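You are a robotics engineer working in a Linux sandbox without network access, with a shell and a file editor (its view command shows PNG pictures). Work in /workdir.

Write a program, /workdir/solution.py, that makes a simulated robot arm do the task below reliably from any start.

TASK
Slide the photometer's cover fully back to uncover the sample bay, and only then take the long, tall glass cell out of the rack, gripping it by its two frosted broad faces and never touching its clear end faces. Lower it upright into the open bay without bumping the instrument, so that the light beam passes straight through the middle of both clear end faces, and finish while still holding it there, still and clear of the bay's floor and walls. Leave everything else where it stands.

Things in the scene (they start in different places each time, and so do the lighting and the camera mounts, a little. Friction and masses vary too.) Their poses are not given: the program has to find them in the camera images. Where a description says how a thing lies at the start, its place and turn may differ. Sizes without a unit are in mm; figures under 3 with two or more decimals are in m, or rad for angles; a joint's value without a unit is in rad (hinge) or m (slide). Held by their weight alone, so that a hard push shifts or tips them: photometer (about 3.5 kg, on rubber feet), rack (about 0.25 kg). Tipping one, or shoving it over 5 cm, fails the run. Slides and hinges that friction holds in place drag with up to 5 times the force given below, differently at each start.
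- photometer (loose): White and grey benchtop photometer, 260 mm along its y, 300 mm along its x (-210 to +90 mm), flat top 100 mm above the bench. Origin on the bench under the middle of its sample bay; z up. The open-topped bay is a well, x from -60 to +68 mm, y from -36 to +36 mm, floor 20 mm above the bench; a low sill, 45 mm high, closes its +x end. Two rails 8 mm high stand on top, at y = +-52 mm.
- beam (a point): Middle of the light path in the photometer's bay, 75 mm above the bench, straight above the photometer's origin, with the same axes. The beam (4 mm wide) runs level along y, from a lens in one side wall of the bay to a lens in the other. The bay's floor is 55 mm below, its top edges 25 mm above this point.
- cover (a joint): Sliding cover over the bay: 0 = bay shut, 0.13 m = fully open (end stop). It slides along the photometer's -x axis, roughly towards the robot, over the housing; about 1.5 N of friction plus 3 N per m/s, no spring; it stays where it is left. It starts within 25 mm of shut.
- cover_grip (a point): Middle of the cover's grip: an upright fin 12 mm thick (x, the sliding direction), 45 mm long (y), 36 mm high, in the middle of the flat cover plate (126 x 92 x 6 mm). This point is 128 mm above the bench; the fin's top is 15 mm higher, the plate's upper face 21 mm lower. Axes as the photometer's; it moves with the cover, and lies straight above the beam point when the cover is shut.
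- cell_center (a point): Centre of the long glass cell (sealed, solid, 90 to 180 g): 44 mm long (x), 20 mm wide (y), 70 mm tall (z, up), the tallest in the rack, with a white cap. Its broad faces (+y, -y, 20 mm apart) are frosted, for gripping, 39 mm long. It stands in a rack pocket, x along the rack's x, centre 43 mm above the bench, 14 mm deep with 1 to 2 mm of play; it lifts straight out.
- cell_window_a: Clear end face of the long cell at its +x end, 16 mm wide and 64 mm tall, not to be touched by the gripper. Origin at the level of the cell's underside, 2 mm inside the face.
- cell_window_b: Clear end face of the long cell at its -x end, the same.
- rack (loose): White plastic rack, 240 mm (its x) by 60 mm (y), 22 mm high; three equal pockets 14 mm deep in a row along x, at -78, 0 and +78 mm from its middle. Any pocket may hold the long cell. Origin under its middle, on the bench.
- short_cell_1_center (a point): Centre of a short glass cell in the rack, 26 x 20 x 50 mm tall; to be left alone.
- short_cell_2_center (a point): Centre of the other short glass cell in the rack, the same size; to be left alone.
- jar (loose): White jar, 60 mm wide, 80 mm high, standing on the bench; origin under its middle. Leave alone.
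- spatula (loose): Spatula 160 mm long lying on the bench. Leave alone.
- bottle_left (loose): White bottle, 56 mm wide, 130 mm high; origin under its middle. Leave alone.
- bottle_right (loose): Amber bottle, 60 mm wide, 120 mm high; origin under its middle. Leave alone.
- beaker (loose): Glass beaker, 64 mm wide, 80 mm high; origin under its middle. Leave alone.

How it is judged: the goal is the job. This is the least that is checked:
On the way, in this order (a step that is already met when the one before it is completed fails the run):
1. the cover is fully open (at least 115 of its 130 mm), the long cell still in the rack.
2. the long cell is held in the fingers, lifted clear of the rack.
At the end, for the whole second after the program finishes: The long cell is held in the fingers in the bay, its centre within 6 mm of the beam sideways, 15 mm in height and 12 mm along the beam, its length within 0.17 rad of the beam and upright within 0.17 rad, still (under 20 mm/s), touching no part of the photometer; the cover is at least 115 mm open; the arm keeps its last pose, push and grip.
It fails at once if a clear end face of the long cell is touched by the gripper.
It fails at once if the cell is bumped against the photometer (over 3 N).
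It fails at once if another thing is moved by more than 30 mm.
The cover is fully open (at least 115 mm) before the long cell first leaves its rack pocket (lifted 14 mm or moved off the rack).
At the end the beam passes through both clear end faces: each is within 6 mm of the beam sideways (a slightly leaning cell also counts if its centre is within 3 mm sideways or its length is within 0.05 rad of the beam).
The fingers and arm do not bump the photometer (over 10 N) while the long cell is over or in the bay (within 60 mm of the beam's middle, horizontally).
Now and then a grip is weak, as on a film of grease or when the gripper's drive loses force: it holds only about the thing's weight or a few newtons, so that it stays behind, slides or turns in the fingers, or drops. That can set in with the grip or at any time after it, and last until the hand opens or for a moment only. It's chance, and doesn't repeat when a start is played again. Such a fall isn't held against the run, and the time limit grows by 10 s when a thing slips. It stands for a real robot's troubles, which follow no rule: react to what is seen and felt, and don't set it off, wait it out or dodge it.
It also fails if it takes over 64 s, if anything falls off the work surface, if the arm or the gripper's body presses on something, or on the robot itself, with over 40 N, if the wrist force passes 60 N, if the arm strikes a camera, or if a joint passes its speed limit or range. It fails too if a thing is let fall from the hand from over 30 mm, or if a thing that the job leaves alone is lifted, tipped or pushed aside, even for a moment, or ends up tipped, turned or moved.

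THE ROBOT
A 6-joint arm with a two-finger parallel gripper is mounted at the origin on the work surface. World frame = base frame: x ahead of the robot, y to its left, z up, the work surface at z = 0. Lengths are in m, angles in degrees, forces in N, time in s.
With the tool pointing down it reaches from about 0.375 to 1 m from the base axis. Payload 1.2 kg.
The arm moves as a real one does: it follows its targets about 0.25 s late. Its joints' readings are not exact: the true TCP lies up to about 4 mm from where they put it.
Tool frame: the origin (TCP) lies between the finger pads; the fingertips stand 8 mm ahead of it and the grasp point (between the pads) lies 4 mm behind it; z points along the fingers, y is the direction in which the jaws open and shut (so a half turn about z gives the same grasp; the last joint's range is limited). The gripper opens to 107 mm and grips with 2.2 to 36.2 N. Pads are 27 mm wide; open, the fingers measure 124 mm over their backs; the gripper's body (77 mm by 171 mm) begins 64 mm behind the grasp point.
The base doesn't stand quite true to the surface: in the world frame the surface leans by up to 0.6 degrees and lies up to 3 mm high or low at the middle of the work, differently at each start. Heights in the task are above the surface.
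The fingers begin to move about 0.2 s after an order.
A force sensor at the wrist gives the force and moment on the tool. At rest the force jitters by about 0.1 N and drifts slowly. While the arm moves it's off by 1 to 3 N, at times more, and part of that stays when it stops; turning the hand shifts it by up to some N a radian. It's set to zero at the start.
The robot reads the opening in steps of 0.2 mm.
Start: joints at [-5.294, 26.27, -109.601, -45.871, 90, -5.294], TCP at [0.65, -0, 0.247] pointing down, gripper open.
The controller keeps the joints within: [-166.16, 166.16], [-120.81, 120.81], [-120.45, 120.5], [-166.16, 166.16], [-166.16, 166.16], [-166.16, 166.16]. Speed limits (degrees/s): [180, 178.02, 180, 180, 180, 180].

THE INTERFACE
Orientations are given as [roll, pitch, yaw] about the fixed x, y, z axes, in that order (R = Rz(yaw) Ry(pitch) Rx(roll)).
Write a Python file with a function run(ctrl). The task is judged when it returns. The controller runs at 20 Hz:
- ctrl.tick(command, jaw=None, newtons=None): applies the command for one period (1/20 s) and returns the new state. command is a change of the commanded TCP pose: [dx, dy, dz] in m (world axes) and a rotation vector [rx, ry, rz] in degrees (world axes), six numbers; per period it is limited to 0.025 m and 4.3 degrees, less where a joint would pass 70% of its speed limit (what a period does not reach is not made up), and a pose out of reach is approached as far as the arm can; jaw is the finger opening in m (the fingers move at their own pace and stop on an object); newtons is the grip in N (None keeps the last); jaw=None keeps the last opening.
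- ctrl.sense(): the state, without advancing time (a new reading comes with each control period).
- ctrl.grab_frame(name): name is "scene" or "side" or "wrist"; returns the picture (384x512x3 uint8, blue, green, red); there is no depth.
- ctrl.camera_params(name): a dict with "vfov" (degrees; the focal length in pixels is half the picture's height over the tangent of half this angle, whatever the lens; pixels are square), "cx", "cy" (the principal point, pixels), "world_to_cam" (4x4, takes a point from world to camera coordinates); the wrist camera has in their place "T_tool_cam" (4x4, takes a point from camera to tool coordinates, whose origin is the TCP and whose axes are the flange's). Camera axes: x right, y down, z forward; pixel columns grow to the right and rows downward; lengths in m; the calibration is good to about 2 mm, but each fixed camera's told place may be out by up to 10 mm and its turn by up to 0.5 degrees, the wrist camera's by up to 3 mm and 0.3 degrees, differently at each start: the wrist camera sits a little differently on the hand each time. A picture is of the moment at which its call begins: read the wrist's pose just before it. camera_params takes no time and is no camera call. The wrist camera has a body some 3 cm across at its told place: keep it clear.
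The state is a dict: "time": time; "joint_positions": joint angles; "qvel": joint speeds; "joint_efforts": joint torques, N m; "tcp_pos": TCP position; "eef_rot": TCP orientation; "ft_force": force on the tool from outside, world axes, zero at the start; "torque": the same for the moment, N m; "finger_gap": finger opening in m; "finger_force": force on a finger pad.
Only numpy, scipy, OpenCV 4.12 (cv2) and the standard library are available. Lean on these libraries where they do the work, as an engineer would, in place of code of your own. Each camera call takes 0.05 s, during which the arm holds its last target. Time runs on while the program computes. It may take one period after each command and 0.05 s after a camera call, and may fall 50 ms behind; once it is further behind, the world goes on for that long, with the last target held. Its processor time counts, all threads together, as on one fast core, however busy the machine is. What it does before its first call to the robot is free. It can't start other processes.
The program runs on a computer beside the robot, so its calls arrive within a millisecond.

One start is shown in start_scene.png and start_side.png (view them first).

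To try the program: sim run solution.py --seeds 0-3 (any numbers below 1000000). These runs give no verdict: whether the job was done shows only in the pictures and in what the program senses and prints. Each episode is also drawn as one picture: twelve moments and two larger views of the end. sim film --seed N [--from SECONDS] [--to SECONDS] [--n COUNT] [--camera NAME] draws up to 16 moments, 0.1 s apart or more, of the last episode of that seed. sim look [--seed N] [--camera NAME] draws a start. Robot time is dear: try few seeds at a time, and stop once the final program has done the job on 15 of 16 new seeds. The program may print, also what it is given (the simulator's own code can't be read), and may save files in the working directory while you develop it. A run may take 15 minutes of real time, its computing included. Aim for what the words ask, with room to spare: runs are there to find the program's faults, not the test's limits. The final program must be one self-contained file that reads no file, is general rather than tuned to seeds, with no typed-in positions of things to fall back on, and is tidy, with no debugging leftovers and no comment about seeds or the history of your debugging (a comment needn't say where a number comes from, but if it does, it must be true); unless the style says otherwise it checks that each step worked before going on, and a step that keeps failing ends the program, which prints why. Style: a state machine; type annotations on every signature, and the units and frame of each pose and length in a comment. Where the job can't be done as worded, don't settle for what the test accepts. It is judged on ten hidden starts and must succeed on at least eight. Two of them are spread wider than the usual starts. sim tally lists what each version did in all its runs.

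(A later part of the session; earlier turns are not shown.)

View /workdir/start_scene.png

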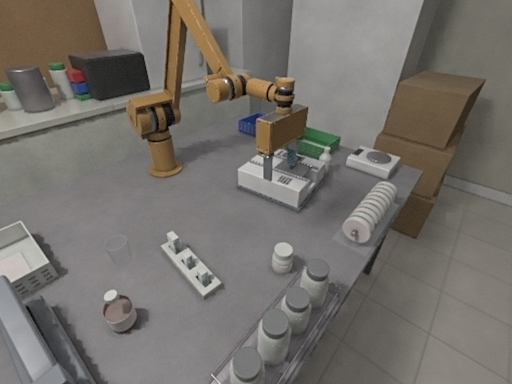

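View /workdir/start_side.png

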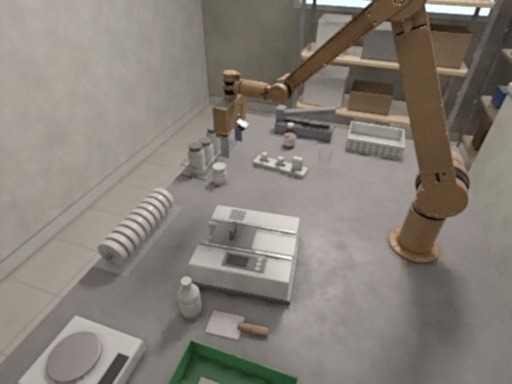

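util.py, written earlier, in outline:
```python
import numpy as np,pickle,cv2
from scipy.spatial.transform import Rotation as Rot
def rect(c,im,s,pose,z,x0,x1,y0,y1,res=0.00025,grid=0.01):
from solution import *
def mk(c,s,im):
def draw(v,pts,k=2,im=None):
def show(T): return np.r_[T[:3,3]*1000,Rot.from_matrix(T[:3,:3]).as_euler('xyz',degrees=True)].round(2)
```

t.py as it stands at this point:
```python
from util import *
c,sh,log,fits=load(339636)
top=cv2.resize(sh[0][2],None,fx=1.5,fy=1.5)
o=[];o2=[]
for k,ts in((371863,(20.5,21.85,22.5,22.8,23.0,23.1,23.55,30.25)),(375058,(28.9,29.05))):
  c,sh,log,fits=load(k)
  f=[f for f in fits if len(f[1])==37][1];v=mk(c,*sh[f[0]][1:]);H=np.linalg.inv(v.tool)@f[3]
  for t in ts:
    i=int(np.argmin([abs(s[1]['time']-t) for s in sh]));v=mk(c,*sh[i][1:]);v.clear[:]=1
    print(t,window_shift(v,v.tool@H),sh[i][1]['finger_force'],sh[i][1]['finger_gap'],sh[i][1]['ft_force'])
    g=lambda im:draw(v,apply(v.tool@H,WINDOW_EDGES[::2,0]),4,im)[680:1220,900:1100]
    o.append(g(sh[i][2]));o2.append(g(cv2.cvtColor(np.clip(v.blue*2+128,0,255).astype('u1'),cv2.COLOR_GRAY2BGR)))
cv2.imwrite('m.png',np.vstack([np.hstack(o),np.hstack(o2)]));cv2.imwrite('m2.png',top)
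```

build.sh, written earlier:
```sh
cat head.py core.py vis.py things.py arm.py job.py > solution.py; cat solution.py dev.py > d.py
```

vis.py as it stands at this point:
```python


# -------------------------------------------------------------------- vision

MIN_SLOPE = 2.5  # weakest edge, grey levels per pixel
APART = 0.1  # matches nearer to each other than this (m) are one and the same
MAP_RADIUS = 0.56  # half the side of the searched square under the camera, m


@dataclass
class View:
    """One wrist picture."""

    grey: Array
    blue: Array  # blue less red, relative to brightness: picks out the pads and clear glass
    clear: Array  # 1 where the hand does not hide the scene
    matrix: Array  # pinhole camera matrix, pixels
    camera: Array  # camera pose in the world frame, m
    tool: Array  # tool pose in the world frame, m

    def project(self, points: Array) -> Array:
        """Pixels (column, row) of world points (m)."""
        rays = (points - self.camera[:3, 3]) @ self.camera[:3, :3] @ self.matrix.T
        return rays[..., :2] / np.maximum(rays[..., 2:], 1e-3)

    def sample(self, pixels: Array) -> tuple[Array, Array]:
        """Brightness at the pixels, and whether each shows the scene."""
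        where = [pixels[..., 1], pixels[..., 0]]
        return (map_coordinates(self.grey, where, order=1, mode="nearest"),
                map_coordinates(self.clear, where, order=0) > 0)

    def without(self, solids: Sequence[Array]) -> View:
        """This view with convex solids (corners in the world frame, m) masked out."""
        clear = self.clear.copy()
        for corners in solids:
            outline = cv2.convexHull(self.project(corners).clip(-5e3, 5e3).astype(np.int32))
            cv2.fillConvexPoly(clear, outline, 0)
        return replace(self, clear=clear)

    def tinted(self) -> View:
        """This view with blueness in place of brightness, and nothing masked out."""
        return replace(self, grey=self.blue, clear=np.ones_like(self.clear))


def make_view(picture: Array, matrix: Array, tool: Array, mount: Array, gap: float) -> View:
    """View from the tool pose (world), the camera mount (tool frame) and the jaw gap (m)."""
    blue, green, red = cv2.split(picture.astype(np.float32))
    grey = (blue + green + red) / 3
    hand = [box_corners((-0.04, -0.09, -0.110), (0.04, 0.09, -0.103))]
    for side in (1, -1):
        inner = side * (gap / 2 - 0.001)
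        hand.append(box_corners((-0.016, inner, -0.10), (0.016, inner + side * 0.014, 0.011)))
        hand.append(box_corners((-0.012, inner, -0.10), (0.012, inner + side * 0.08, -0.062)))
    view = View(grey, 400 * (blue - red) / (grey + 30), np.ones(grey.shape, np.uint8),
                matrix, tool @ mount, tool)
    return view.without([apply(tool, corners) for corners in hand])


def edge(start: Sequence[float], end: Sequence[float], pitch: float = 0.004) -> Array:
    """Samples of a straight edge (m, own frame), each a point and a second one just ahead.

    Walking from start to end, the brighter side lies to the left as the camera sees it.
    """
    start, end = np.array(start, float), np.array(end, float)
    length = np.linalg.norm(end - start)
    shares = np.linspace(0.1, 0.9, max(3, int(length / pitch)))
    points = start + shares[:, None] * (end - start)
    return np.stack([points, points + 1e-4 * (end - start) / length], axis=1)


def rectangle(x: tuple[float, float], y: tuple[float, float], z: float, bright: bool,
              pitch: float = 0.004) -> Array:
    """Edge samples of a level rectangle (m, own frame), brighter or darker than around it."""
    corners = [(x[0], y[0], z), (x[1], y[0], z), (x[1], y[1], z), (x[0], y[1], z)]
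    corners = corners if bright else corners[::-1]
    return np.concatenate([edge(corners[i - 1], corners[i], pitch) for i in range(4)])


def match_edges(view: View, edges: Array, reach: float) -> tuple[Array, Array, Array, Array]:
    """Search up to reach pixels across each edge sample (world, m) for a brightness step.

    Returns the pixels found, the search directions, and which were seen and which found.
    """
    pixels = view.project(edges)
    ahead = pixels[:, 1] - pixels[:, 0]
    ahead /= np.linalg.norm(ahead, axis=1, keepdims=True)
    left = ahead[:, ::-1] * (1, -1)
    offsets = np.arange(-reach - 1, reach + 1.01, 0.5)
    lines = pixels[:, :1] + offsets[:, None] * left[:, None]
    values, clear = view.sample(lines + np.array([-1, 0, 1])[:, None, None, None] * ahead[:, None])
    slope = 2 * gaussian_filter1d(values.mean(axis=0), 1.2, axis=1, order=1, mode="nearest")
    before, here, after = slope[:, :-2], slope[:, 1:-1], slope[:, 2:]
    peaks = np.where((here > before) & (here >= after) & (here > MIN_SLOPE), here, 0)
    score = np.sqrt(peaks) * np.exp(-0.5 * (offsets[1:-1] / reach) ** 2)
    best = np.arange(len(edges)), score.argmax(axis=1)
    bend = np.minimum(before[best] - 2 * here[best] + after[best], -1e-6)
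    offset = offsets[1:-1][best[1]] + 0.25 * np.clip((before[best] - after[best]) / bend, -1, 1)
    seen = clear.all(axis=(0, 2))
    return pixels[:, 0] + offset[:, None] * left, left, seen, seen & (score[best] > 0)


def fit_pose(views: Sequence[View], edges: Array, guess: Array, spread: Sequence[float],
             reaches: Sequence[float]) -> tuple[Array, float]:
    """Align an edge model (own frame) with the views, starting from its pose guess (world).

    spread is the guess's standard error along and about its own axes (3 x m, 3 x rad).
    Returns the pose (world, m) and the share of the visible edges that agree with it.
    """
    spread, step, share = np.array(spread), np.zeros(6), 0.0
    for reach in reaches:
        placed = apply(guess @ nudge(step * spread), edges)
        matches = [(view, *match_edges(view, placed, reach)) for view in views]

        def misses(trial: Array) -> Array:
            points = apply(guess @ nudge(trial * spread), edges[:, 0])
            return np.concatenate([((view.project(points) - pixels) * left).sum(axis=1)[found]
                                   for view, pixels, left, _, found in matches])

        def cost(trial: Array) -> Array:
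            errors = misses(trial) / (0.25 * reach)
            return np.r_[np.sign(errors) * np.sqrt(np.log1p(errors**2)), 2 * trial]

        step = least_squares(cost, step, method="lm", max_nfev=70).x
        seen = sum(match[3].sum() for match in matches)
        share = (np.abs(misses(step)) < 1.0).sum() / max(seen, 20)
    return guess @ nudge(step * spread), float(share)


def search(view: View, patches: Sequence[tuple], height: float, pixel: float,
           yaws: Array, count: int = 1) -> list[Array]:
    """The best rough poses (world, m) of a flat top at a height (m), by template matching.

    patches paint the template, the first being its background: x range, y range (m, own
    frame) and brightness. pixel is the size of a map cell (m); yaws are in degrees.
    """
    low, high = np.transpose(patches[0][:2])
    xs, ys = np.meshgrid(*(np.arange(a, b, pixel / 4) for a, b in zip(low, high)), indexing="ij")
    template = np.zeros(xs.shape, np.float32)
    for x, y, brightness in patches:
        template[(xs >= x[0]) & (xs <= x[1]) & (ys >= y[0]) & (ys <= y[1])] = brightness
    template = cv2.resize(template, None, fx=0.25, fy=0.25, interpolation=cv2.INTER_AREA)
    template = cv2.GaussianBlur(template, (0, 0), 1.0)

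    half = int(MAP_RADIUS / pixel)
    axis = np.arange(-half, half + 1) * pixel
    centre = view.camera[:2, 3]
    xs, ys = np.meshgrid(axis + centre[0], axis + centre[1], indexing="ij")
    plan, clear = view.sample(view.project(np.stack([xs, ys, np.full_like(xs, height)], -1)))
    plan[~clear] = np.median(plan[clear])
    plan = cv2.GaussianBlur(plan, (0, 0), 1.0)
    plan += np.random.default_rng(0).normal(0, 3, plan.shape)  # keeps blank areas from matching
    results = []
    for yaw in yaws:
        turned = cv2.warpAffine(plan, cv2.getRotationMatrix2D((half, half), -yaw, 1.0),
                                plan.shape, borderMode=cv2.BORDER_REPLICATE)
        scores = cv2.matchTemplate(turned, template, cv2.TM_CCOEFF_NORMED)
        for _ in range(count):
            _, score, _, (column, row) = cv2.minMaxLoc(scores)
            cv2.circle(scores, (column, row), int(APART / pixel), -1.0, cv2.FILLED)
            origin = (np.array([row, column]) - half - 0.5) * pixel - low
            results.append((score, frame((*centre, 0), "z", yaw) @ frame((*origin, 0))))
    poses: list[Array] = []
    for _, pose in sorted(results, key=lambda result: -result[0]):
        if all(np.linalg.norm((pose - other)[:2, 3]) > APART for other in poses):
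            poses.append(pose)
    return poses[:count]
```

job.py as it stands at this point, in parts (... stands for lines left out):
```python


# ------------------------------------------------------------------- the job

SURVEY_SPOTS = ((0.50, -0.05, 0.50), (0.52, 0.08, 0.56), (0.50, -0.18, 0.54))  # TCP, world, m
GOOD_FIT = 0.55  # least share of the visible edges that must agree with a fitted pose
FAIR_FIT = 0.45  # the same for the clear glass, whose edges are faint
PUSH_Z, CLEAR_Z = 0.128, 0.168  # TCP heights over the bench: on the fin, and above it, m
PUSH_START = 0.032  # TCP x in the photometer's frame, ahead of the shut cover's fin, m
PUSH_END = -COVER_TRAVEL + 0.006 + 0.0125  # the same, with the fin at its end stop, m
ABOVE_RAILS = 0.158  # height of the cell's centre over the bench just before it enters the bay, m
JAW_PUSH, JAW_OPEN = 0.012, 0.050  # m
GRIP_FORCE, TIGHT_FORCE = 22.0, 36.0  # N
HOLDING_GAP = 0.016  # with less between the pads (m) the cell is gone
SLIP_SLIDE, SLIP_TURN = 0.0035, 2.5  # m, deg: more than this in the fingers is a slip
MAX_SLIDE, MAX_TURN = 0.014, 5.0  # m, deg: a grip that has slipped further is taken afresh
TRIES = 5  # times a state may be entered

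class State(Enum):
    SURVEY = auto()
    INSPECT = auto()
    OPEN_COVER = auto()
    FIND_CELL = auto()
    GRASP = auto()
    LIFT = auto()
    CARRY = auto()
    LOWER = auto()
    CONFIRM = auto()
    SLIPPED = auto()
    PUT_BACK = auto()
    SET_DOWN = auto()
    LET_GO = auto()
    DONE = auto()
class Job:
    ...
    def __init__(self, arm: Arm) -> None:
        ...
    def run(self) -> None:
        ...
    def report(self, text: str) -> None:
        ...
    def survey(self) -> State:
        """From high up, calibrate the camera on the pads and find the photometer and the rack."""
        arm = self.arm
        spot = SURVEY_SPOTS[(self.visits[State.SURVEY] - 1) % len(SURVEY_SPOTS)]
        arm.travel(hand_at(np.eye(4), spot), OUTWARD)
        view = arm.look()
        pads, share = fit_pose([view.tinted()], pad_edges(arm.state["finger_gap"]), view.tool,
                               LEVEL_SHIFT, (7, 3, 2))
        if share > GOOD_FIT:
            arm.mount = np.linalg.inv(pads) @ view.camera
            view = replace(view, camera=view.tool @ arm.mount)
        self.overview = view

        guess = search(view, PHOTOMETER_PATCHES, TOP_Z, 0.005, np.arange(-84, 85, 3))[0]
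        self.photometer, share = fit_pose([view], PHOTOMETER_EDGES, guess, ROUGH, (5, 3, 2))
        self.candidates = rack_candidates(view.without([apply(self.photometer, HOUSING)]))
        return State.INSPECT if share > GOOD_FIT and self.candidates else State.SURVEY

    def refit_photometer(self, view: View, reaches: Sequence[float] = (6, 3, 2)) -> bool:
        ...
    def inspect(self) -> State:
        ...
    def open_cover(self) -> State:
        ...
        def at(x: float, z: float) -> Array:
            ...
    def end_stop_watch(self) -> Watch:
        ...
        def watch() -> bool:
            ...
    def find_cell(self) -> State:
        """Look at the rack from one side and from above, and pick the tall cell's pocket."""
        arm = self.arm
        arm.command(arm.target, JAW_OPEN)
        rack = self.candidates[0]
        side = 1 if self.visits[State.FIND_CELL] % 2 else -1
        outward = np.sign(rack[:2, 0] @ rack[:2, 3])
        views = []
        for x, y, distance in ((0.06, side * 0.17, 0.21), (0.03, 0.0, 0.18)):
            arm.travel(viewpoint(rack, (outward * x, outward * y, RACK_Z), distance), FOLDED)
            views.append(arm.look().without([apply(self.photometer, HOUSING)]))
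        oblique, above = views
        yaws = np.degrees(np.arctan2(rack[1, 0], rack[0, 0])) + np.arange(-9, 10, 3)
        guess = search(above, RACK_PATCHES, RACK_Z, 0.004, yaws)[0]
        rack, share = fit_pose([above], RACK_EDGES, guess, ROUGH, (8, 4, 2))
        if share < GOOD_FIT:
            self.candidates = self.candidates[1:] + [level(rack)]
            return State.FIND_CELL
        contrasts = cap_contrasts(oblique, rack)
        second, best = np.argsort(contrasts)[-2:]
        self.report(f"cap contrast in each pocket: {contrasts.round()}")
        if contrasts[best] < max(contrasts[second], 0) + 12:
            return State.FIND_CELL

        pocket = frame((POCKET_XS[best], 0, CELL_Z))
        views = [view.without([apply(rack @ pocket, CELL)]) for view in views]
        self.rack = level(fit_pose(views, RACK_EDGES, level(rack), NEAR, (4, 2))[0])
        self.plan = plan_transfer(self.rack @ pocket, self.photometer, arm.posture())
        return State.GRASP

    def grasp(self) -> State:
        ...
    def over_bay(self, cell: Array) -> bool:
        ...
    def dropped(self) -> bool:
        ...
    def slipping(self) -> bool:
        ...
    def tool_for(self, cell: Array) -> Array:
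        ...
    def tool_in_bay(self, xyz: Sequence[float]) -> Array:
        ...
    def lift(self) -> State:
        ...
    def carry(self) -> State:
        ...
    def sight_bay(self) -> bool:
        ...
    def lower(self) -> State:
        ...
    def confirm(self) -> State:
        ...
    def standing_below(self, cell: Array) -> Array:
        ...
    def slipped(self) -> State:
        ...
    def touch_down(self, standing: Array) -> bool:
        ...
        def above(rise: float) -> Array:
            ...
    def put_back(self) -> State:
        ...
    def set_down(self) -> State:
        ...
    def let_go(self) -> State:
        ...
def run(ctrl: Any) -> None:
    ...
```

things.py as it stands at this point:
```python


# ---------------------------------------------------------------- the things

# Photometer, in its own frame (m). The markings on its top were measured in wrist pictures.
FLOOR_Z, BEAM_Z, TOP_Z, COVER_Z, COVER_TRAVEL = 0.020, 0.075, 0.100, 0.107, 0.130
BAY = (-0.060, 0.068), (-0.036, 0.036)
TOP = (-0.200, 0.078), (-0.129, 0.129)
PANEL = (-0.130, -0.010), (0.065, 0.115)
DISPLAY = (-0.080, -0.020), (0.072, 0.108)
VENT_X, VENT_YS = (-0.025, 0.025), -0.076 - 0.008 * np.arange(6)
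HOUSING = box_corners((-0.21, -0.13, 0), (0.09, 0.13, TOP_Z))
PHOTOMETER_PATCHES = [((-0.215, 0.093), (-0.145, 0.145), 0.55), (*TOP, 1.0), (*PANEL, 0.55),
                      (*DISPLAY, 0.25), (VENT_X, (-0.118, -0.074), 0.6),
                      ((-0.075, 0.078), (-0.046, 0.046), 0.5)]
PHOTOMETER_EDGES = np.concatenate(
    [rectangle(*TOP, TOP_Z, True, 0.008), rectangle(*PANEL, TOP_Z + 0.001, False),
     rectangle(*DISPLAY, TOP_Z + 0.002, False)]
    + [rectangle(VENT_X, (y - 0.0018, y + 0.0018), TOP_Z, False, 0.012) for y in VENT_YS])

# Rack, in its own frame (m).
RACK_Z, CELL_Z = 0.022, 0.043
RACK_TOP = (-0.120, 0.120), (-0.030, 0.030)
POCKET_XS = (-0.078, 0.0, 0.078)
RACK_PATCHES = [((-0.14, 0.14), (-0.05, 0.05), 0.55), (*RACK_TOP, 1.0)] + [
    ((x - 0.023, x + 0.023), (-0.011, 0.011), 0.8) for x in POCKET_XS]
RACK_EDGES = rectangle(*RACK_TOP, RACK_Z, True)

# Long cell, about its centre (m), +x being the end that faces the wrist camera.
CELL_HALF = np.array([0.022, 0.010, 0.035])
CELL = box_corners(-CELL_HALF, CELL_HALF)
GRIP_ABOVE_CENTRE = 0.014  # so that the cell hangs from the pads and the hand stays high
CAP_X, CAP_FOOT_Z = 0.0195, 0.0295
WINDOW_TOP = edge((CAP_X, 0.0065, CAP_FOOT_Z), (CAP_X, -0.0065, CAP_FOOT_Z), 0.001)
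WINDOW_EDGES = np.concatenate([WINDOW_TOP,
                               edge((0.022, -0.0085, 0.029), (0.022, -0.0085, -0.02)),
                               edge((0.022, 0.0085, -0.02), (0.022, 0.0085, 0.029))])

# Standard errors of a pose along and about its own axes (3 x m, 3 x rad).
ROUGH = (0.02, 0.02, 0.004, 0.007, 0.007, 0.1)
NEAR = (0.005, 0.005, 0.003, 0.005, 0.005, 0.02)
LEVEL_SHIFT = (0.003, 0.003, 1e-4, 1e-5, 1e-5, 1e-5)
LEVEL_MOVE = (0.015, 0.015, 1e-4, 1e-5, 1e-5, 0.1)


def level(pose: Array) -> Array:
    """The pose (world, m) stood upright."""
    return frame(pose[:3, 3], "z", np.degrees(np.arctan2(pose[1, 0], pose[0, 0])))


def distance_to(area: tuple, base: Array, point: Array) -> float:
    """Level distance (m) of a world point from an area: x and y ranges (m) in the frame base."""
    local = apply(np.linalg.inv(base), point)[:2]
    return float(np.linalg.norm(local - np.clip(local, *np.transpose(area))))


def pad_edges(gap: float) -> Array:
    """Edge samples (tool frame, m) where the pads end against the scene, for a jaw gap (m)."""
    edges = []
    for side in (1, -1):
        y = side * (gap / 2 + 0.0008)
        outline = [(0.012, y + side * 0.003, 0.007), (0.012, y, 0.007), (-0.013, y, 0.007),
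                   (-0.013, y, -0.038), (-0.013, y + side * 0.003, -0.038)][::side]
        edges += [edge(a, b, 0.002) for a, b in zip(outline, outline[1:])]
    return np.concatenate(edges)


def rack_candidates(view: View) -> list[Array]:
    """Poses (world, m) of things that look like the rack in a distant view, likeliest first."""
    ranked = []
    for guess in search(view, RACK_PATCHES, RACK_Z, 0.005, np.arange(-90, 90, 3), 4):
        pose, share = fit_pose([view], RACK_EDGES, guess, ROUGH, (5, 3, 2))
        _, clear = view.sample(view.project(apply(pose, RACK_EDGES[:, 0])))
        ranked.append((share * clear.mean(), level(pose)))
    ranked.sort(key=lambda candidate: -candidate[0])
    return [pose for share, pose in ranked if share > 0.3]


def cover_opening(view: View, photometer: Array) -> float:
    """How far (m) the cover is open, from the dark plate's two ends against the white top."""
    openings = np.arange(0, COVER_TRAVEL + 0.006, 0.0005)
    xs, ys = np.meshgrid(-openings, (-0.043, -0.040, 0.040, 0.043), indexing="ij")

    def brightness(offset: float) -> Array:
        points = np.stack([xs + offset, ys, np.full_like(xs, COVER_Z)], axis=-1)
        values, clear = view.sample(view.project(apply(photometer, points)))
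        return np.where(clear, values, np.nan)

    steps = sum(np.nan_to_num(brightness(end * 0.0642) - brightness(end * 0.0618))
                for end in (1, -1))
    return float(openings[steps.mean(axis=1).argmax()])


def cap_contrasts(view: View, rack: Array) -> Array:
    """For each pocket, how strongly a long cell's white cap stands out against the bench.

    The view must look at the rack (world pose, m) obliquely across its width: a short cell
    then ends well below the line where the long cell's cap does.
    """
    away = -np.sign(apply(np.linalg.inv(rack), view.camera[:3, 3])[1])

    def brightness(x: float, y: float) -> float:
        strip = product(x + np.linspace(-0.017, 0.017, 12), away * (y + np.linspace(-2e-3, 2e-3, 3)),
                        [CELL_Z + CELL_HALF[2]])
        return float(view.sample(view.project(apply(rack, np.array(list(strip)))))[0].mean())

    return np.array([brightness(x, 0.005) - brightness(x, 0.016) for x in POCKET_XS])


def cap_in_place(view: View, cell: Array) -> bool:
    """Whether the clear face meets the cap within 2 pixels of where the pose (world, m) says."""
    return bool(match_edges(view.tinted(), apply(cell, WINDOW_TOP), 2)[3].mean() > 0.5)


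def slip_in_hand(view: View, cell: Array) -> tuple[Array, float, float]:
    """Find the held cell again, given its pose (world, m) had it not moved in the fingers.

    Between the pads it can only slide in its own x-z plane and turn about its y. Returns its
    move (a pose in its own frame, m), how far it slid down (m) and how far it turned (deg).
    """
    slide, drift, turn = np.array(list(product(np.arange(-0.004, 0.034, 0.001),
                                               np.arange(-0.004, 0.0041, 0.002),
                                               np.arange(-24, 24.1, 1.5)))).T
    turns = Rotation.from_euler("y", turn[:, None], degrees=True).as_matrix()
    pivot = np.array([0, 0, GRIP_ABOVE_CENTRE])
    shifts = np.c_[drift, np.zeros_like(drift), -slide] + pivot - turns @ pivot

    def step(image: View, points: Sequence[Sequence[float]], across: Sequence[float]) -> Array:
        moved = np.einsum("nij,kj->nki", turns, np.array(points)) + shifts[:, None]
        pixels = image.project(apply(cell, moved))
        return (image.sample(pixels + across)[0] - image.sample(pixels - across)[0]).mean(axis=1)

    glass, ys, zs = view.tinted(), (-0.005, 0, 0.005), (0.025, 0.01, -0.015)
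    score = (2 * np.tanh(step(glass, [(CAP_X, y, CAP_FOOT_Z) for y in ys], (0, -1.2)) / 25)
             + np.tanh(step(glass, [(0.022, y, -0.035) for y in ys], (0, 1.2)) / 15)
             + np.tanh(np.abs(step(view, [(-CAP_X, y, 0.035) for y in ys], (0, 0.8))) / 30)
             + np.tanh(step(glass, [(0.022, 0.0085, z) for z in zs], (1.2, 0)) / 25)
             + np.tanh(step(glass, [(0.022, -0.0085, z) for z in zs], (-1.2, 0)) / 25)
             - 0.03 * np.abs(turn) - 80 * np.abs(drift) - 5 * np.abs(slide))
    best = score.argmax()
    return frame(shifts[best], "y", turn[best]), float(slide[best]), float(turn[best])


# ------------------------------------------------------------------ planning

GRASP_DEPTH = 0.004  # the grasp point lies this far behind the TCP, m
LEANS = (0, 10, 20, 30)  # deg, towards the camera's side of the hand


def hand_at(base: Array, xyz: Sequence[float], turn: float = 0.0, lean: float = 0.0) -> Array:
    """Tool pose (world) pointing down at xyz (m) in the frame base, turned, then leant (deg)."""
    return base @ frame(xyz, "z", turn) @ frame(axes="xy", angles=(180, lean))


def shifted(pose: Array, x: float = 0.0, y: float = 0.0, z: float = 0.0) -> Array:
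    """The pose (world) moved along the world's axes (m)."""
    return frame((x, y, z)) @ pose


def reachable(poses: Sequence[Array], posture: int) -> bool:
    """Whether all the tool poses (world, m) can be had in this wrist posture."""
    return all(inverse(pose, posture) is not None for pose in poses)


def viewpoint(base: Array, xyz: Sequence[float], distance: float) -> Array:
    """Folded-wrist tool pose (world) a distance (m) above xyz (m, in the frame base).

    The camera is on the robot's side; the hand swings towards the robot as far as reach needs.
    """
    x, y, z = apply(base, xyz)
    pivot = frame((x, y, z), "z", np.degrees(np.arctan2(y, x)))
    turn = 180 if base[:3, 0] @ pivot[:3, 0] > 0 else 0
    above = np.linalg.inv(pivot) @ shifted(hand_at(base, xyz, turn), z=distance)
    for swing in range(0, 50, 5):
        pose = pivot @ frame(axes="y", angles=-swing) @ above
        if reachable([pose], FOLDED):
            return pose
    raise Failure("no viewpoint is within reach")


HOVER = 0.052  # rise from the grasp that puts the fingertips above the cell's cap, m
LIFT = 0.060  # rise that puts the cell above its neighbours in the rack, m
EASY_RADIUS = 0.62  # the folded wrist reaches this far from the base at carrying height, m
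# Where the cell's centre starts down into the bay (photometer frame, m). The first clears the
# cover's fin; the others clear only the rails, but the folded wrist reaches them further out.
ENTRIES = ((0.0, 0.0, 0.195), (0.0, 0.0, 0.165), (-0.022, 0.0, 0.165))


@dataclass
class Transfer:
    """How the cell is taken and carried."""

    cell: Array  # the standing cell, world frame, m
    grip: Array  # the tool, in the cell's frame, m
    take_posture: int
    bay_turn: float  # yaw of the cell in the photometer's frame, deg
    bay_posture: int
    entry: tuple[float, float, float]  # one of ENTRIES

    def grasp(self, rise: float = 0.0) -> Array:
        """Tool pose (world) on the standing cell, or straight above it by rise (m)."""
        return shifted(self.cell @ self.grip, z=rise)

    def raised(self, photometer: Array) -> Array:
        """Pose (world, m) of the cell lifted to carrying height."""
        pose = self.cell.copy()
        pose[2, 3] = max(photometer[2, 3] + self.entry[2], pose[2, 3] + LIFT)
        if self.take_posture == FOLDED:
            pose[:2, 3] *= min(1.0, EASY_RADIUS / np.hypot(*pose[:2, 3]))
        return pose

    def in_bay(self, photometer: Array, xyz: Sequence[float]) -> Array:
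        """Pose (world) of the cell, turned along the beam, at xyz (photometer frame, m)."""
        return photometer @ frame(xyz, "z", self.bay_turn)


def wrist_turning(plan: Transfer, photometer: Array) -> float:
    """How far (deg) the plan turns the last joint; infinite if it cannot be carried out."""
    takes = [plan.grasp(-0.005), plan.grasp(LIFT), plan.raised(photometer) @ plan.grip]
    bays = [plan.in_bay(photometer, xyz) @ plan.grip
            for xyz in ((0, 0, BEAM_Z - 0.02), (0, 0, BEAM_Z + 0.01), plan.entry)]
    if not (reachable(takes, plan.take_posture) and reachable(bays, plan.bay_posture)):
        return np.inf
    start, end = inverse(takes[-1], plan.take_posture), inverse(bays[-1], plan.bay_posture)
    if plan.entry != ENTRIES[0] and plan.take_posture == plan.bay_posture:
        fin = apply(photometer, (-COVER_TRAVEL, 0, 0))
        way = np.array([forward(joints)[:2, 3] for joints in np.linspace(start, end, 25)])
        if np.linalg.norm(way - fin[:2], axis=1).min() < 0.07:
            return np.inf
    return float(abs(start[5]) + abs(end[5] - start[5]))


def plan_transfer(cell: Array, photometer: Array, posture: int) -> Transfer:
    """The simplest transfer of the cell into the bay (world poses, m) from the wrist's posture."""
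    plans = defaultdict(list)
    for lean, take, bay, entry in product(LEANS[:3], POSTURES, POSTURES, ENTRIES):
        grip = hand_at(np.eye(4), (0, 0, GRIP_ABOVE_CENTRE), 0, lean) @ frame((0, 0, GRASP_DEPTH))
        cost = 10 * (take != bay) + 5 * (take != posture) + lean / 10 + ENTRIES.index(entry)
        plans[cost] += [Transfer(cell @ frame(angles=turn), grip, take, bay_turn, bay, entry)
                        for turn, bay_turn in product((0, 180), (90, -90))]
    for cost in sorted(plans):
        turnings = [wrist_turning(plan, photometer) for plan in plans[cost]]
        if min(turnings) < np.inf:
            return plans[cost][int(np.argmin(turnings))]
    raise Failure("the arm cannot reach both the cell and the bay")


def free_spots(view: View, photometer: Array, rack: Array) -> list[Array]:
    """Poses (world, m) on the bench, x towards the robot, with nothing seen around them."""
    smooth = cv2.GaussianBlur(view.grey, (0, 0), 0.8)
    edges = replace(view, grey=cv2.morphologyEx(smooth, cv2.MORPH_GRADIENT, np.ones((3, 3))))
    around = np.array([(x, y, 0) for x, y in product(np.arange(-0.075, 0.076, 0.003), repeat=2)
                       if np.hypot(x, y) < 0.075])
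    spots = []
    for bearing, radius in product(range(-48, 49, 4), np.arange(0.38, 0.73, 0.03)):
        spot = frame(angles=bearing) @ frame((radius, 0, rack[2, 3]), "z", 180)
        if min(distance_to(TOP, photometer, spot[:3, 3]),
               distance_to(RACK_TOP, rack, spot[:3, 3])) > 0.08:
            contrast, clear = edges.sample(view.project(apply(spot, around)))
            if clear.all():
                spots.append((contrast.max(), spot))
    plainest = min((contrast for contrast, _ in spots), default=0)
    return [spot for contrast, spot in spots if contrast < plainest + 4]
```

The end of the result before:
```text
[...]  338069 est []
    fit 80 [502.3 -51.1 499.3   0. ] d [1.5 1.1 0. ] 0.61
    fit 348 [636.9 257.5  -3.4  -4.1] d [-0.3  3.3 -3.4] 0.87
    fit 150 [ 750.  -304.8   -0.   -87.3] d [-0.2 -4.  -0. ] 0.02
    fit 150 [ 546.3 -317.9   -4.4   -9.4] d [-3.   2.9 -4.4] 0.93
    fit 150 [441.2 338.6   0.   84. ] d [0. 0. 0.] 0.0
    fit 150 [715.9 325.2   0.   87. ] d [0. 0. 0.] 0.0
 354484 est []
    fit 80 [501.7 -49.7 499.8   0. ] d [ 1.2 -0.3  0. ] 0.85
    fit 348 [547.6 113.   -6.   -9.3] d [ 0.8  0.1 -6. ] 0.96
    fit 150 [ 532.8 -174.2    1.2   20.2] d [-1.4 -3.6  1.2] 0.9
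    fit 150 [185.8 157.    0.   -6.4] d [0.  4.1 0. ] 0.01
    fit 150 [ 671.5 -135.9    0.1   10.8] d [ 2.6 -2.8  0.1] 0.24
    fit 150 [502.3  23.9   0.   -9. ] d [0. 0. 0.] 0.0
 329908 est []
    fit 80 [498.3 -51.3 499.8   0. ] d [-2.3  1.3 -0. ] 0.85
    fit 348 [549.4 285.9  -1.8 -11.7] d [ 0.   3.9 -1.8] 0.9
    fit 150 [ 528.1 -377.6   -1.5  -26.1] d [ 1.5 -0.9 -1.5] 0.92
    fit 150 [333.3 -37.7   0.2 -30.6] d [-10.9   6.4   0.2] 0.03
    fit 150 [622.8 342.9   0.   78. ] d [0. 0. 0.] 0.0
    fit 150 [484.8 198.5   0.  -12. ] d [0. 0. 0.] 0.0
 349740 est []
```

```bash
cd /workdir; python3 - <<'E'
s=open('vis.py').read()
s=s.replace("normal(0, 3, plan.shape)  # keeps blank areas from matching","normal(0, 15, plan.shape)  # keeps faint patterns from matching")
s=s.replace("    plan += np.random.default_rng(0).normal(0, 15, plan.shape)  # keeps faint patterns from matching\n","    grain = np.random.default_rng(0).normal(0, 20, plan.shape).astype(np.float32)\n")
s=s.replace("        scores = cv2.matchTemplate(turned, template","        # The grain keeps faint patterns from scoring as well as a bright thing does.\n        scores = cv2.matchTemplate(turned + grain, template")
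open('vis.py','w').write(s)
s=open('job.py').read()
s=s.replace("""LEVEL_SHIFT, (7, 3, 2))
        if share > GOOD_FIT""","""LEVEL_SHIFT, (7, 3, 2))
        if share > FAIR_FIT""").replace("the same for the clear glass, whose edges are faint","the same for the glass and the pads, whose edges are less sharp")
open('job.py','w').write(s)
E
sh build.sh; cat > t.py <<'E'
from util import *
import glob,solution
ims=[]
for f in sorted(glob.glob('data/r*.pkl')):
    k=f[6:-4];c,sh,log,fits=load(k);v=mk(c,*sh[0][1:])
    g=search(v,PHOTOMETER_PATCHES,TOP_Z,.005,np.arange(-84,85,3))[0];Pp,s=fit_pose([v],PHOTOMETER_EDGES,g,ROUGH,(5,3,2))
    w=v.without([apply(Pp,HOUSING)]);o=[]
    for g in search(w,RACK_PATCHES,RACK_Z,.005,np.arange(-90,90,3),4):
        T,q=fit_pose([w],RACK_EDGES,g,ROUGH,(5,3,2));cl=w.sample(w.project(apply(T,RACK_EDGES[:,0])))[1].mean();o.append(f'{T[0,3]:.2f},{T[1,3]:.2f} {q:.2f} {cl:.2f}')
    print(k,round(s,2),' | '.join(o))
    ff=[f for f in fits if len(f[1])==37]
    if ff: print('    inhand',show(np.linalg.inv(mk(c,*sh[ff[1][0]][1:]).tool)@ff[1][3]))
    ims.append(cv2.resize(draw(v,np.r_[apply(Pp,PHOTOMETER_EDGES[::3,0]),apply(rack_candidates(w)[0],RACK_EDGES[::3,0])],1,sh[0][2])[:310],None,fx=.78,fy=.78))
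cv2.imwrite('m.png',np.vstack([np.hstack(ims[i:i+5]) for i in range(0,25,5)]))
E
python3 t.py
```

View /workdir/m.png

```text
320975 0.97 0.50,-0.31 0.93 1.00 | 0.09,-0.17 0.28 0.90 | 0.55,0.20 0.00 0.02 | 0.08,0.17 0.27 0.83
329908 0.96 0.53,-0.17 0.90 1.00 | 0.67,-0.14 0.24 0.91 | 0.42,0.40 0.18 1.00 | 0.43,-0.21 0.53 0.90
337838 0.92 0.51,-0.18 1.00 1.00 | 0.69,0.30 0.00 0.00 | 0.21,-0.50 0.42 0.96 | 0.64,-0.13 0.43 1.00
338069 0.84 0.57,-0.22 0.99 1.00 | 0.46,-0.21 0.49 1.00 | 0.66,-0.07 0.15 1.00 | 0.46,0.08 0.00 0.03
339636 0.89 0.18,-0.50 0.40 0.85 | 0.52,-0.31 0.91 1.00 | 0.67,0.31 0.00 0.00 | 0.47,-0.56 0.41 1.00
343495 0.95 0.59,-0.18 1.00 1.00 | 0.77,-0.00 0.09 0.64 | 0.70,-0.16 0.58 0.88 | 0.49,-0.20 0.49 1.00
349124 0.68 0.47,-0.35 0.92 1.00 | 0.64,0.26 0.00 0.00 | 0.35,-0.39 0.47 1.00 | 0.23,-0.50 0.40 0.99
349152 0.93 0.55,-0.22 1.00 1.00 | 0.74,-0.04 0.07 1.00 | 0.55,-0.55 0.32 1.00 | 0.74,-0.16 0.18 1.00
349740 0.9 0.53,-0.38 0.92 1.00 | 0.46,-0.57 0.46 1.00 | 0.42,-0.32 0.51 0.94 | 0.60,0.26 0.00 0.00
350357 0.99 0.55,-0.25 1.00 1.00 | 0.59,-0.09 0.32 1.00 | 0.59,0.01 0.00 0.10 | 0.77,-0.14 0.34 0.56
352723 0.97 0.45,-0.39 0.93 1.00 | 0.19,0.09 0.40 0.93 | 0.61,0.17 0.00 0.13 | 0.67,0.27 0.00 0.20
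354484 0.87 0.55,-0.32 0.93 1.00 | 0.40,-0.55 0.40 1.00 | 0.75,-0.22 0.11 0.85 | 0.66,-0.33 0.51 1.00
358786 0.96 0.56,-0.21 1.00 1.00 | 0.69,-0.16 0.52 0.89 | 0.46,-0.26 0.51 1.00 | 0.25,0.11 0.14 0.93
359444 0.87 0.61,-0.36 0.93 1.00 | 0.56,0.30 0.00 0.03 | 0.20,-0.52 0.53 0.84 | 0.43,-0.56 0.23 1.00
364922 0.88 0.53,-0.27 0.96 1.00 | 0.44,0.12 0.00 0.03 | 0.64,-0.28 0.55 1.00 | 0.76,-0.02 0.19 0.62
369813 0.93 0.49,-0.18 0.90 1.00 | 0.19,-0.58 0.98 0.90 | 0.38,-0.18 0.53 1.00 | 0.49,-0.01 0.00 0.01
369978 0.96 0.48,-0.17 1.00 1.00 | 0.55,0.20 0.00 0.13 | 0.36,-0.16 0.49 1.00 | 0.05,0.15 0.25 0.92
    inhand [  0.15  -0.38  10.02 180.    -0.01   0.  ]
371321 0.95 0.43,-0.31 0.92 0.91 | 0.50,0.45 0.15 1.00 | 0.62,-0.02 0.00 0.35 | 0.64,-0.15 0.22 1.00
371863 0.94 0.49,-0.12 1.00 1.00 | 0.59,-0.09 0.58 0.99 | 0.75,-0.08 0.30 0.86 | 0.51,0.03 0.00 0.02
    inhand [  -0.07   -0.29   10.37 -180.      0.      0.  ]
372419 0.97 0.41,-0.17 1.00 1.00 | 0.66,-0.11 0.22 1.00 | 0.55,-0.14 0.25 1.00 | 0.29,-0.19 0.58 0.87
    inhand [   0.16   -0.21    9.94 -179.99   -0.01    0.  ]
374048 0.89 0.49,-0.31 0.92 1.00 | 0.62,0.43 0.00 0.08 | 0.68,0.33 0.00 0.01 | 0.46,-0.23 0.30 1.00
374181 0.89 0.60,-0.16 1.00 1.00 | 0.52,-0.55 0.35 1.00 | 0.63,-0.55 0.27 0.95 | 0.39,-0.54 0.17 1.00
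375058 0.93 0.56,-0.28 0.66 1.00 | 0.18,-0.57 0.94 0.86 | 0.32,0.37 0.23 0.93 | 0.56,0.21 0.00 0.18
    inhand [  -0.13   -0.26   10.03 -180.      0.      0.  ]
375689 0.97 0.48,-0.21 1.00 1.00 | 0.49,-0.55 0.44 1.00 | 0.37,-0.24 0.65 0.81 | 0.58,-0.19 0.53 1.00
378455 0.94 0.45,-0.29 1.00 1.00 | 0.63,0.27 0.00 0.15 | 0.46,-0.56 0.46 1.00 | 0.34,-0.31 0.71 0.68
```

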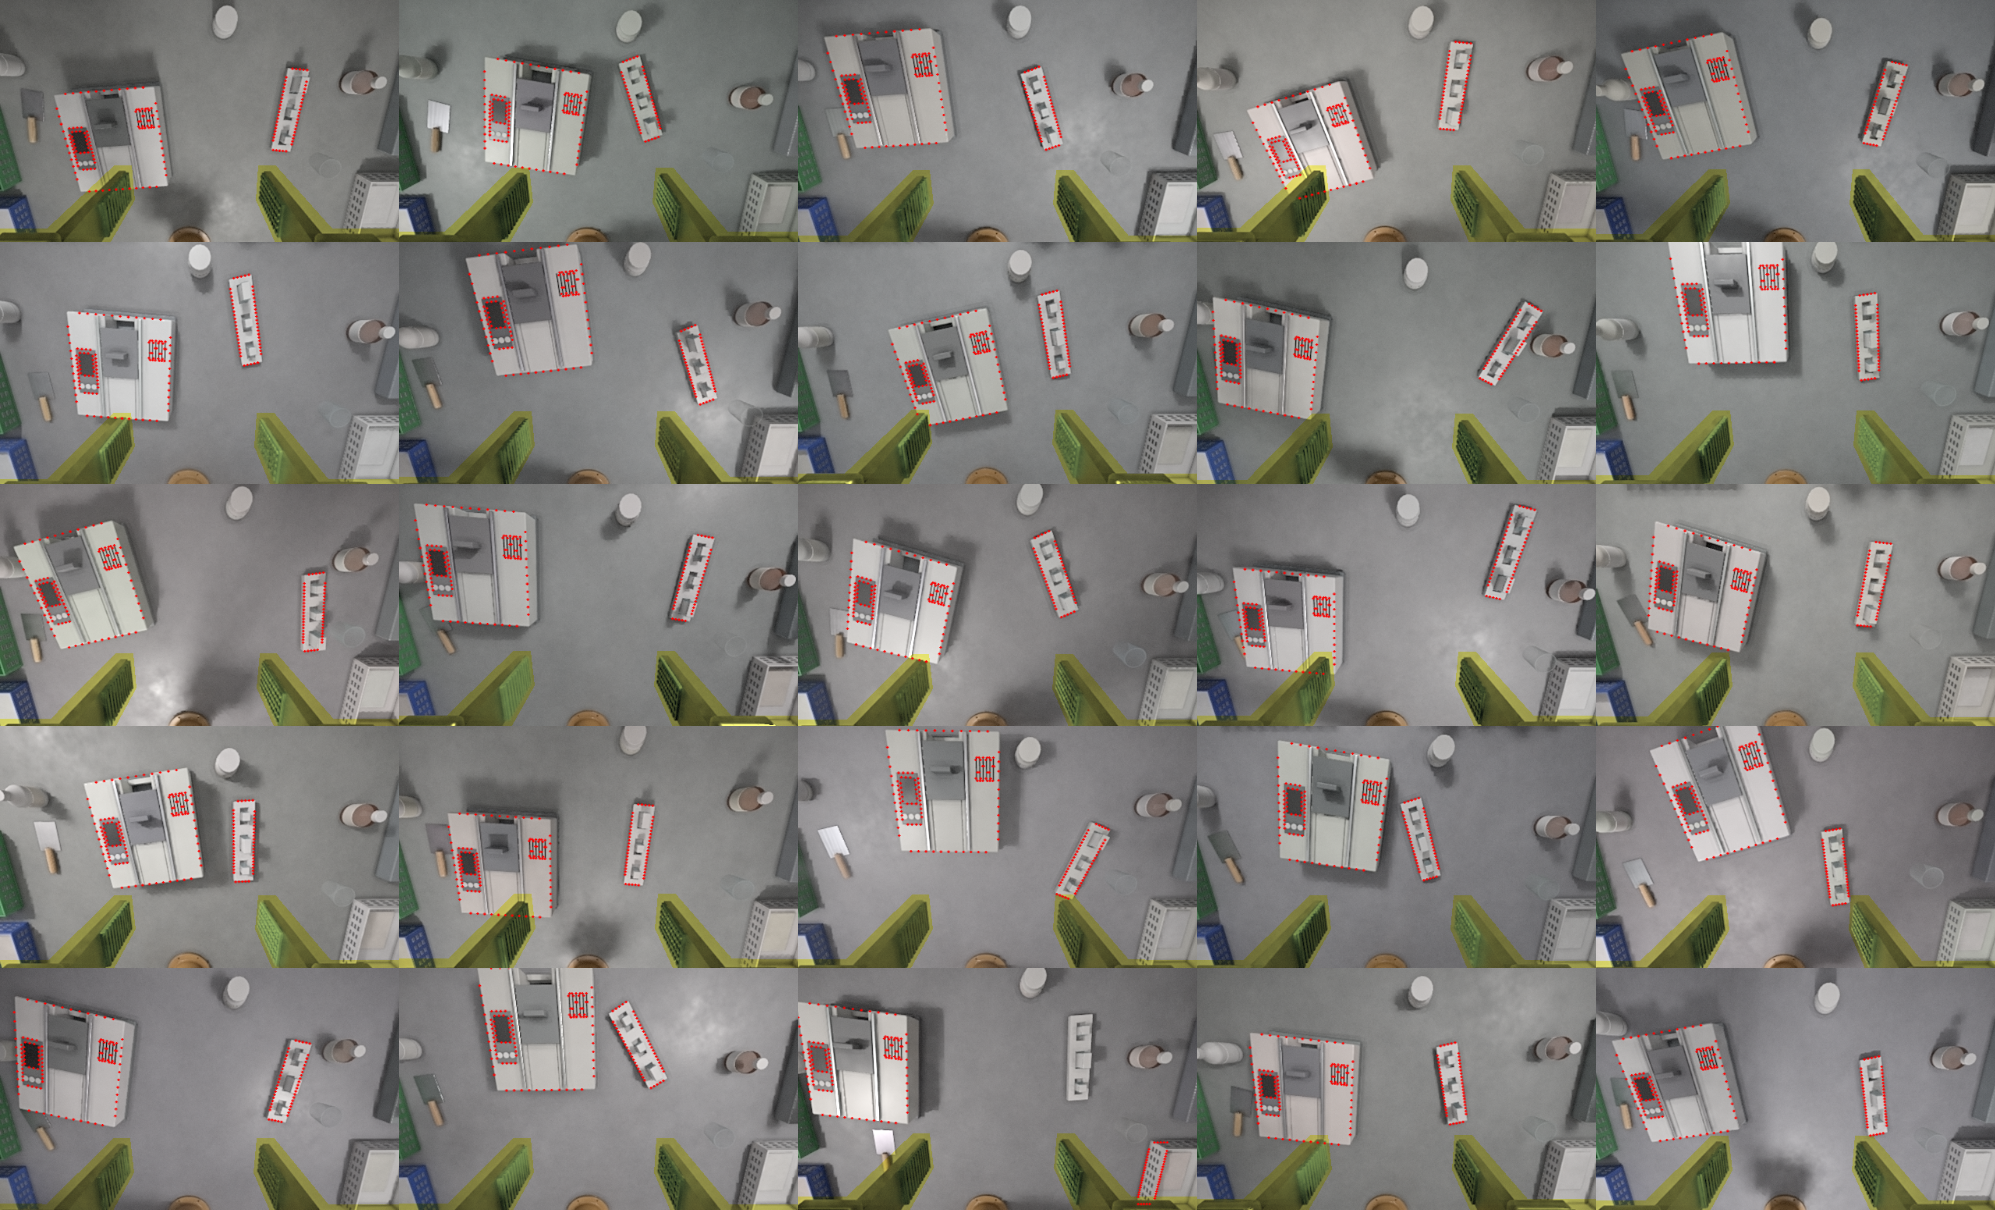

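```bash
cd /workdir; python3 - <<'E'
s=open('things.py').read()
a=s.index("def rack_candidates");b=s.index("def cover_opening")
s=s[:a]+'''def rack_candidates(view: View) -> list[Array]:
    """Poses (world, m) of things that look like the rack in a distant view, likeliest first."""
    pockets = np.array(list(product(POCKET_XS, np.linspace(-0.024, 0.024, 17),
                                    np.linspace(-0.01, 0.01, 7))))
    pockets = np.c_[pockets[:, 0] + pockets[:, 1], pockets[:, 2], np.full(len(pockets), RACK_Z)]
    ranked = []
    guesses = search(view, RACK_PATCHES, RACK_Z, 0.005, np.arange(-90, 90, 3), 4)
    for place, guess in enumerate(guesses):
        pose, share = fit_pose([view], RACK_EDGES, guess, ROUGH, (5, 3, 2))
        _, clear = view.sample(view.project(apply(pose, RACK_EDGES[:, 0])))
        shades, _ = view.sample(view.project(apply(pose, pockets)))
        pocket_contrast = np.ptp(shades.reshape(3, -1), axis=1).min()
        score = share * clear.mean() * min(1.0, pocket_contrast / 40)
        if score > 0.3:
            ranked.append((0.1 * place - score, level(pose)))
    return [pose for _, pose in sorted(ranked, key=lambda candidate: candidate[0])]


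'''+s[b:]
a=s.index("    def brightness(x: float, y: float)");b=s.index("def cap_in_place")
s=s[:a]+'''    def brightness(x: float, y: float) -> float:
        strip = product(x + np.linspace(-0.017, 0.017, 12), away * (y + np.array([-2e-3, 0, 2e-3])),
                        [CELL_Z + CELL_HALF[2]])
        values, clear = view.sample(view.project(apply(rack, np.array(list(strip)))))
        return float(values[clear].mean()) if clear.mean() > 0.4 else np.nan

    return np.nan_to_num([brightness(x, 0.005) - brightness(x, 0.016) for x in POCKET_XS])


'''+s[b:]
open('things.py','w').write(s)
s=open('job.py').read()
s=s.replace("((0.50, -0.05, 0.50), (0.52, 0.08, 0.56), (0.50, -0.18, 0.54))","((0.53, -0.02, 0.55), (0.46, -0.08, 0.58), (0.60, 0.06, 0.55))")
s=s.replace("0.012, 0.050","0.012, 0.044")
s=s.replace('''        contrasts = cap_contrasts''','''        self.candidates[0] = level(rack)
        contrasts = cap_contrasts''').replace("max(contrasts[second], 0) + 12","max(contrasts[second], 0) + 15")
open('job.py','w').write(s)
E
sh build.sh; cat > t.py <<'E'
from util import *
import glob,solution
for f in sorted(glob.glob('data/r*.pkl')):
    k=f[6:-4];c,sh,log,fits=load(k);v=mk(c,*sh[0][1:])
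    w=v.without([apply(fits[1][3],HOUSING)]);o=[]
    for T in rack_candidates(w):
        pk=[np.ptp(w.sample(w.project(apply(T,np.array(list(product(x+np.linspace(-.024,.024,17),np.linspace(-.01,.01,7),[.022]))))))[0]) for x in POCKET_XS]
        o.append(f'{T[0,3]:.2f},{T[1,3]:.2f} {min(pk):.0f}')
    print(k,' | '.join(o))
E
python3 t.py
cat > inj.py <<'E'

_Arm=Arm;CUR=[None,0,0]
_rep=Job.report
def report(self,t):
    _rep(self,t)
    if t.isupper() or '_' in t: CUR[:2]=t,self.arm.state['time']
Job.report=report
class Arm(_Arm):
    def command(self,pose,jaw=None,newtons=None):
        st,delay,n=INJ
        if CUR[2]==0 and CUR[0]==st and self.state['time']-CUR[1]>=delay: CUR[2]=1;print('   INJECT',self.state['time']);return super().command(pose,.0201,newtons) if n else super().command(pose,jaw,newtons)
        if jaw is not None and CUR[2]>0: CUR[2]=1000
        if 0<CUR[2]<=n:
            CUR[2]+=1
            if CUR[2]==n+1: jaw=0.
        super().command(pose,jaw,newtons)
E
inj(){ (cat d.py; echo "INJ=$2"; cat inj.py; echo "$3") > i.py; echo "== $2"; sim run i.py --seeds $1 | sed -n '1,2p;/plan r/,$p'; }
inj 9 "('LIFT',0,999)"; inj 10 "('CARRY',1.0,1)"
```

```text
320975 0.50,-0.31 69
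329908 0.53,-0.17 96
337838 0.51,-0.18 134 | 0.64,-0.13 76
338069 0.57,-0.22 111
339636 0.52,-0.31 79
343495 0.59,-0.18 118 | 0.70,-0.16 32
349124 0.47,-0.35 74
349152 0.55,-0.22 113
349740 0.53,-0.38 87
350357 0.55,-0.25 112
352723 0.45,-0.39 93
354484 0.55,-0.32 58
358786 0.56,-0.21 98 | 0.69,-0.16 57
359444 0.61,-0.36 77
364922 0.53,-0.27 90
369813 0.49,-0.18 99 | 0.19,-0.58 78
369978 0.48,-0.17 106
371321 0.43,-0.31 76
371863 0.49,-0.12 110
372419 0.41,-0.17 94
374048 0.49,-0.31 70
374181 0.60,-0.16 129
375058 0.18,-0.57 78 | 0.56,-0.28 103
375689 0.48,-0.21 111 | 0.37,-0.24 79
378455 0.45,-0.29 103 | 0.34,-0.31 64
== ('LIFT',0,999)
seed 9: ran (39.98 s, 0.38 s of it while the program computed)
  peaks (forces smoothed over 0.04 s; joint_speed as a share of its limit): {'wrist_N': 6.51, 'joint_speed': 0.28}
            plan r 0.533 0.603 lean 0.0 -1 -1 -90 (0.0, 0.0, 0.195)
     19.8 s  GRASP
            fit 37 [ 465.1 -259.    40.8  178.2] d [-0.4 -1.5  0. ] 0.76
            fit 37 [ 465.3 -259.2   40.8  178.2] d [-0.2  0.2  0. ] 0.89
     23.4 s  LIFT
       INJECT 23.425
     24.1 s  SLIPPED
     24.7 s  the cell has slid 33 mm and turned 2 deg
     24.7 s  LET_GO
            plan r 0.535 0.603 lean 0.0 -1 -1 -90 (0.0, 0.0, 0.195)
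     26.0 s  GRASP
            fit 37 [ 464.9 -258.7   40.8  178.2] d [ 2.6 -0.4  0. ] 0.76
            fit 37 [ 465.1 -259.1   40.8  178.2] d [-0.2  0.4  0. ] 0.86
     28.8 s  LIFT
     31.3 s  CARRY
            fit 348 [564.3 211.9  -5.1  10.4] d [-0.1  0.5 -0.2] 0.76
     35.2 s  LOWER
     38.1 s  CONFIRM
            fit 348 [564.2 211.7  -3.7  10.2] d [-0.1 -0.2  1.4] 0.81
     38.6 s  cell off the beam's middle by [ 0.2  0.2 -1.1] mm (sideways, along, up) and 0.2 deg
     38.6 s  done: the cell is held in the beam
    data 384350 est [(24.12, 15, 1.5), (24.73, 33, 1.5)]
seed 9 drawn, picture: /workdir/pics/film_34_9.png
1 run
== ('CARRY',1.0,1)
seed 10: ran (33.32 s, 0.33 s of it while the program computed)
  peaks (forces smoothed over 0.04 s; joint_speed as a share of its limit): {'wrist_N': 6.74, 'joint_speed': 0.27}
            plan r 0.654 0.629 lean 0.0 -1 -1 -90 (0.0, 0.0, 0.195)
     18.8 s  GRASP
            fit 37 [ 538.6 -369.8   39.   176.4] d [ 0.6 -1.1  0. ] 0.73
            fit 37 [ 538.  -370.    39.   176.4] d [0.6 0.2 0. ] 0.81
     22.2 s  LIFT
     24.8 s  CARRY
       INJECT 25.775
            fit 348 [583.4 238.4  -3.8 -11.2] d [-0.2  1.8 -0.6] 0.75
     28.6 s  LOWER
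     31.5 s  CONFIRM
            fit 348 [582.7 237.8  -3.4 -11.4] d [-0.6 -0.7  0.4] 0.87
     32.0 s  cell off the beam's middle by [0.9 0.9 0.3] mm (sideways, along, up) and 0.2 deg
     32.0 s  done: the cell is held in the beam
    data 400224 est []
seed 10 drawn, picture: /workdir/pics/film_35_10.png
1 run
```

```bash
cd /workdir; python3 - <<'E'
s=open('things.py').read()
s=s.replace("        if score > 0.3:\n","        if score > 0.3 and abs(np.degrees(np.arctan2(pose[1, 3], pose[0, 3]))) < WORK_SECTOR:\n")
s=s.replace("# Standard errors of a pose","WORK_SECTOR = 62  # the rack is sought this far (deg) to either side of straight ahead\n\n# Standard errors of a pose")
open('things.py','w').write(s)
s=open('job.py').read()
s=s.replace("        if share < GOOD_FIT:\n            self.candidates","        if share < CLEAN_FIT:\n            self.candidates").replace("FAIR_FIT = ","CLEAN_FIT = 0.7  # the same for the rack seen from straight above\nFAIR_FIT = ",1)
open('job.py','w').write(s)
E
sh build.sh; cat > inj.sh <<'E'
(cat d.py; echo "INJ=$2"; cat inj.py; echo "$3") > i.py; echo "== $2"; sim run i.py --seeds $1 | sed -n '1,2p;/plan r/,$p'
E
sh inj.sh 11 "('CARRY',1.0,2)"; sh inj.sh 12 "('CONFIRM',0.0,4)"
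```

```text
== ('CARRY',1.0,2)
seed 11: stopped at 47.18 s: the program stopped with an error, or used up its computing time (47.18 s, 0.28 s of it while the program computed)
  peaks (forces smoothed over 0.04 s; joint_speed as a share of its limit): {'wrist_N': 9.28, 'joint_speed': 0.28}
            plan r 0.536 0.549 lean 0.0 -1 -1 -90 (0.0, 0.0, 0.195)
     18.8 s  GRASP
            fit 37 [ 468.8 -257.9   36.2  136.8] d [ 1.3 -0.6 -0. ] 0.92
            fit 37 [ 468.7 -258.3   36.2  136.8] d [-0.1  0.4 -0. ] 0.95
     22.4 s  LIFT
     25.0 s  CARRY
       INJECT 26.025
     26.5 s  SLIPPED
     27.3 s  the cell has slid 29 mm and turned 2 deg
     27.3 s  SET_DOWN
     33.3 s  LET_GO
            plan r 0.62 0.549 lean 0.0 -1 -1 -90 (0.0, 0.0, 0.195)
     34.5 s  GRASP
            fit 37 [ 595.7 -169.8   28.2  164. ] d [ 0.5 -0.8 -0. ] 1.0
            fit 37 [ 595.6 -169.9   28.2  164. ] d [ 0.1  0.2 -0. ] 1.0
     37.5 s  LIFT
     40.1 s  CARRY
            fit 348 [542.7  78.7  -8.  -15.4] d [-1.2  0.1 -0.3] 0.79
     43.7 s  LOWER
     46.6 s  CONFIRM
            fit 348 [542.6  78.4  -7.4 -15.6] d [-0.  -0.3  0.6] 0.82
     47.1 s  cell off the beam's middle by [0.3 0.5 0. ] mm (sideways, along, up) and 0.2 deg
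     47.1 s  done: the cell is held in the beam
    data 337059 est [(26.52, 28, 1.5), (27.27, 29, 1.5)]
seed 11 drawn, picture: /workdir/pics/film_36_11.png
1 run
== ('CONFIRM',0.0,4)
seed 12: ran (39.85 s, 0.75 s of it while the program computed)
  peaks (forces smoothed over 0.04 s; joint_speed as a share of its limit): {'wrist_N': 8.65, 'joint_speed': 0.27}
            plan r 0.564 0.562 lean 0.0 -1 -1 -90 (0.0, 0.0, 0.195)
     29.6 s  GRASP
            fit 37 [ 501.7 -254.6   44.4 -174.7] d [ 1.8 -0.7 -0. ] 0.73
            fit 37 [ 501.6 -255.    44.4 -174.7] d [ 0.1  0.5 -0. ] 0.95
     33.1 s  LIFT
     33.9 s  SLIPPED
     34.4 s  the cell has slid 31 mm and turned 3 deg
     34.4 s  LET_GO
            plan r 0.565 0.562 lean 0.0 -1 -1 -90 (0.0, 0.0, 0.195)
     35.6 s  GRASP
            fit 37 [ 504.8 -256.7   44.4 -174.7] d [-0.4  2.1  0. ] 0.11
            fit 37 [ 493.2 -254.7   44.4 -177.5] d [10.9 -1.   0. ] 0.38
     36.4 s  the long cell is not seen standing under the hand
     36.4 s  GRASP
            fit 37 [ 504.1 -256.7   44.4 -174.7] d [0.4 1.9 0. ] 0.14
            fit 37 [ 493.3 -254.3   44.4 -176.9] d [10.8 -1.4  0. ] 0.22
     37.1 s  the long cell is not seen standing under the hand
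     37.1 s  GRASP
            fit 37 [ 505.1 -256.3   44.4 -174.7] d [-0.7  1.7  0. ] 0.14
            fit 37 [ 494.  -253.6   44.4 -176.9] d [10.1 -2.1 -0. ] 0.35
     37.7 s  the long cell is not seen standing under the hand
     37.7 s  GRASP
            fit 37 [ 504.5 -256.7   44.4 -174.7] d [-0.1  2.   0. ] 0.14
            fit 37 [ 495.4 -254.3   44.4 -177.7] d [ 8.7 -1.2  0. ] 0.32
     38.4 s  the long cell is not seen standing under the hand
     38.4 s  stopped: step GRASP keeps failing
    data 359342 est [(33.85, 15, 1.5), (34.35, 31, 3.0)]
seed 12 drawn, picture: /workdir/pics/film_37_12.png
1 run
```

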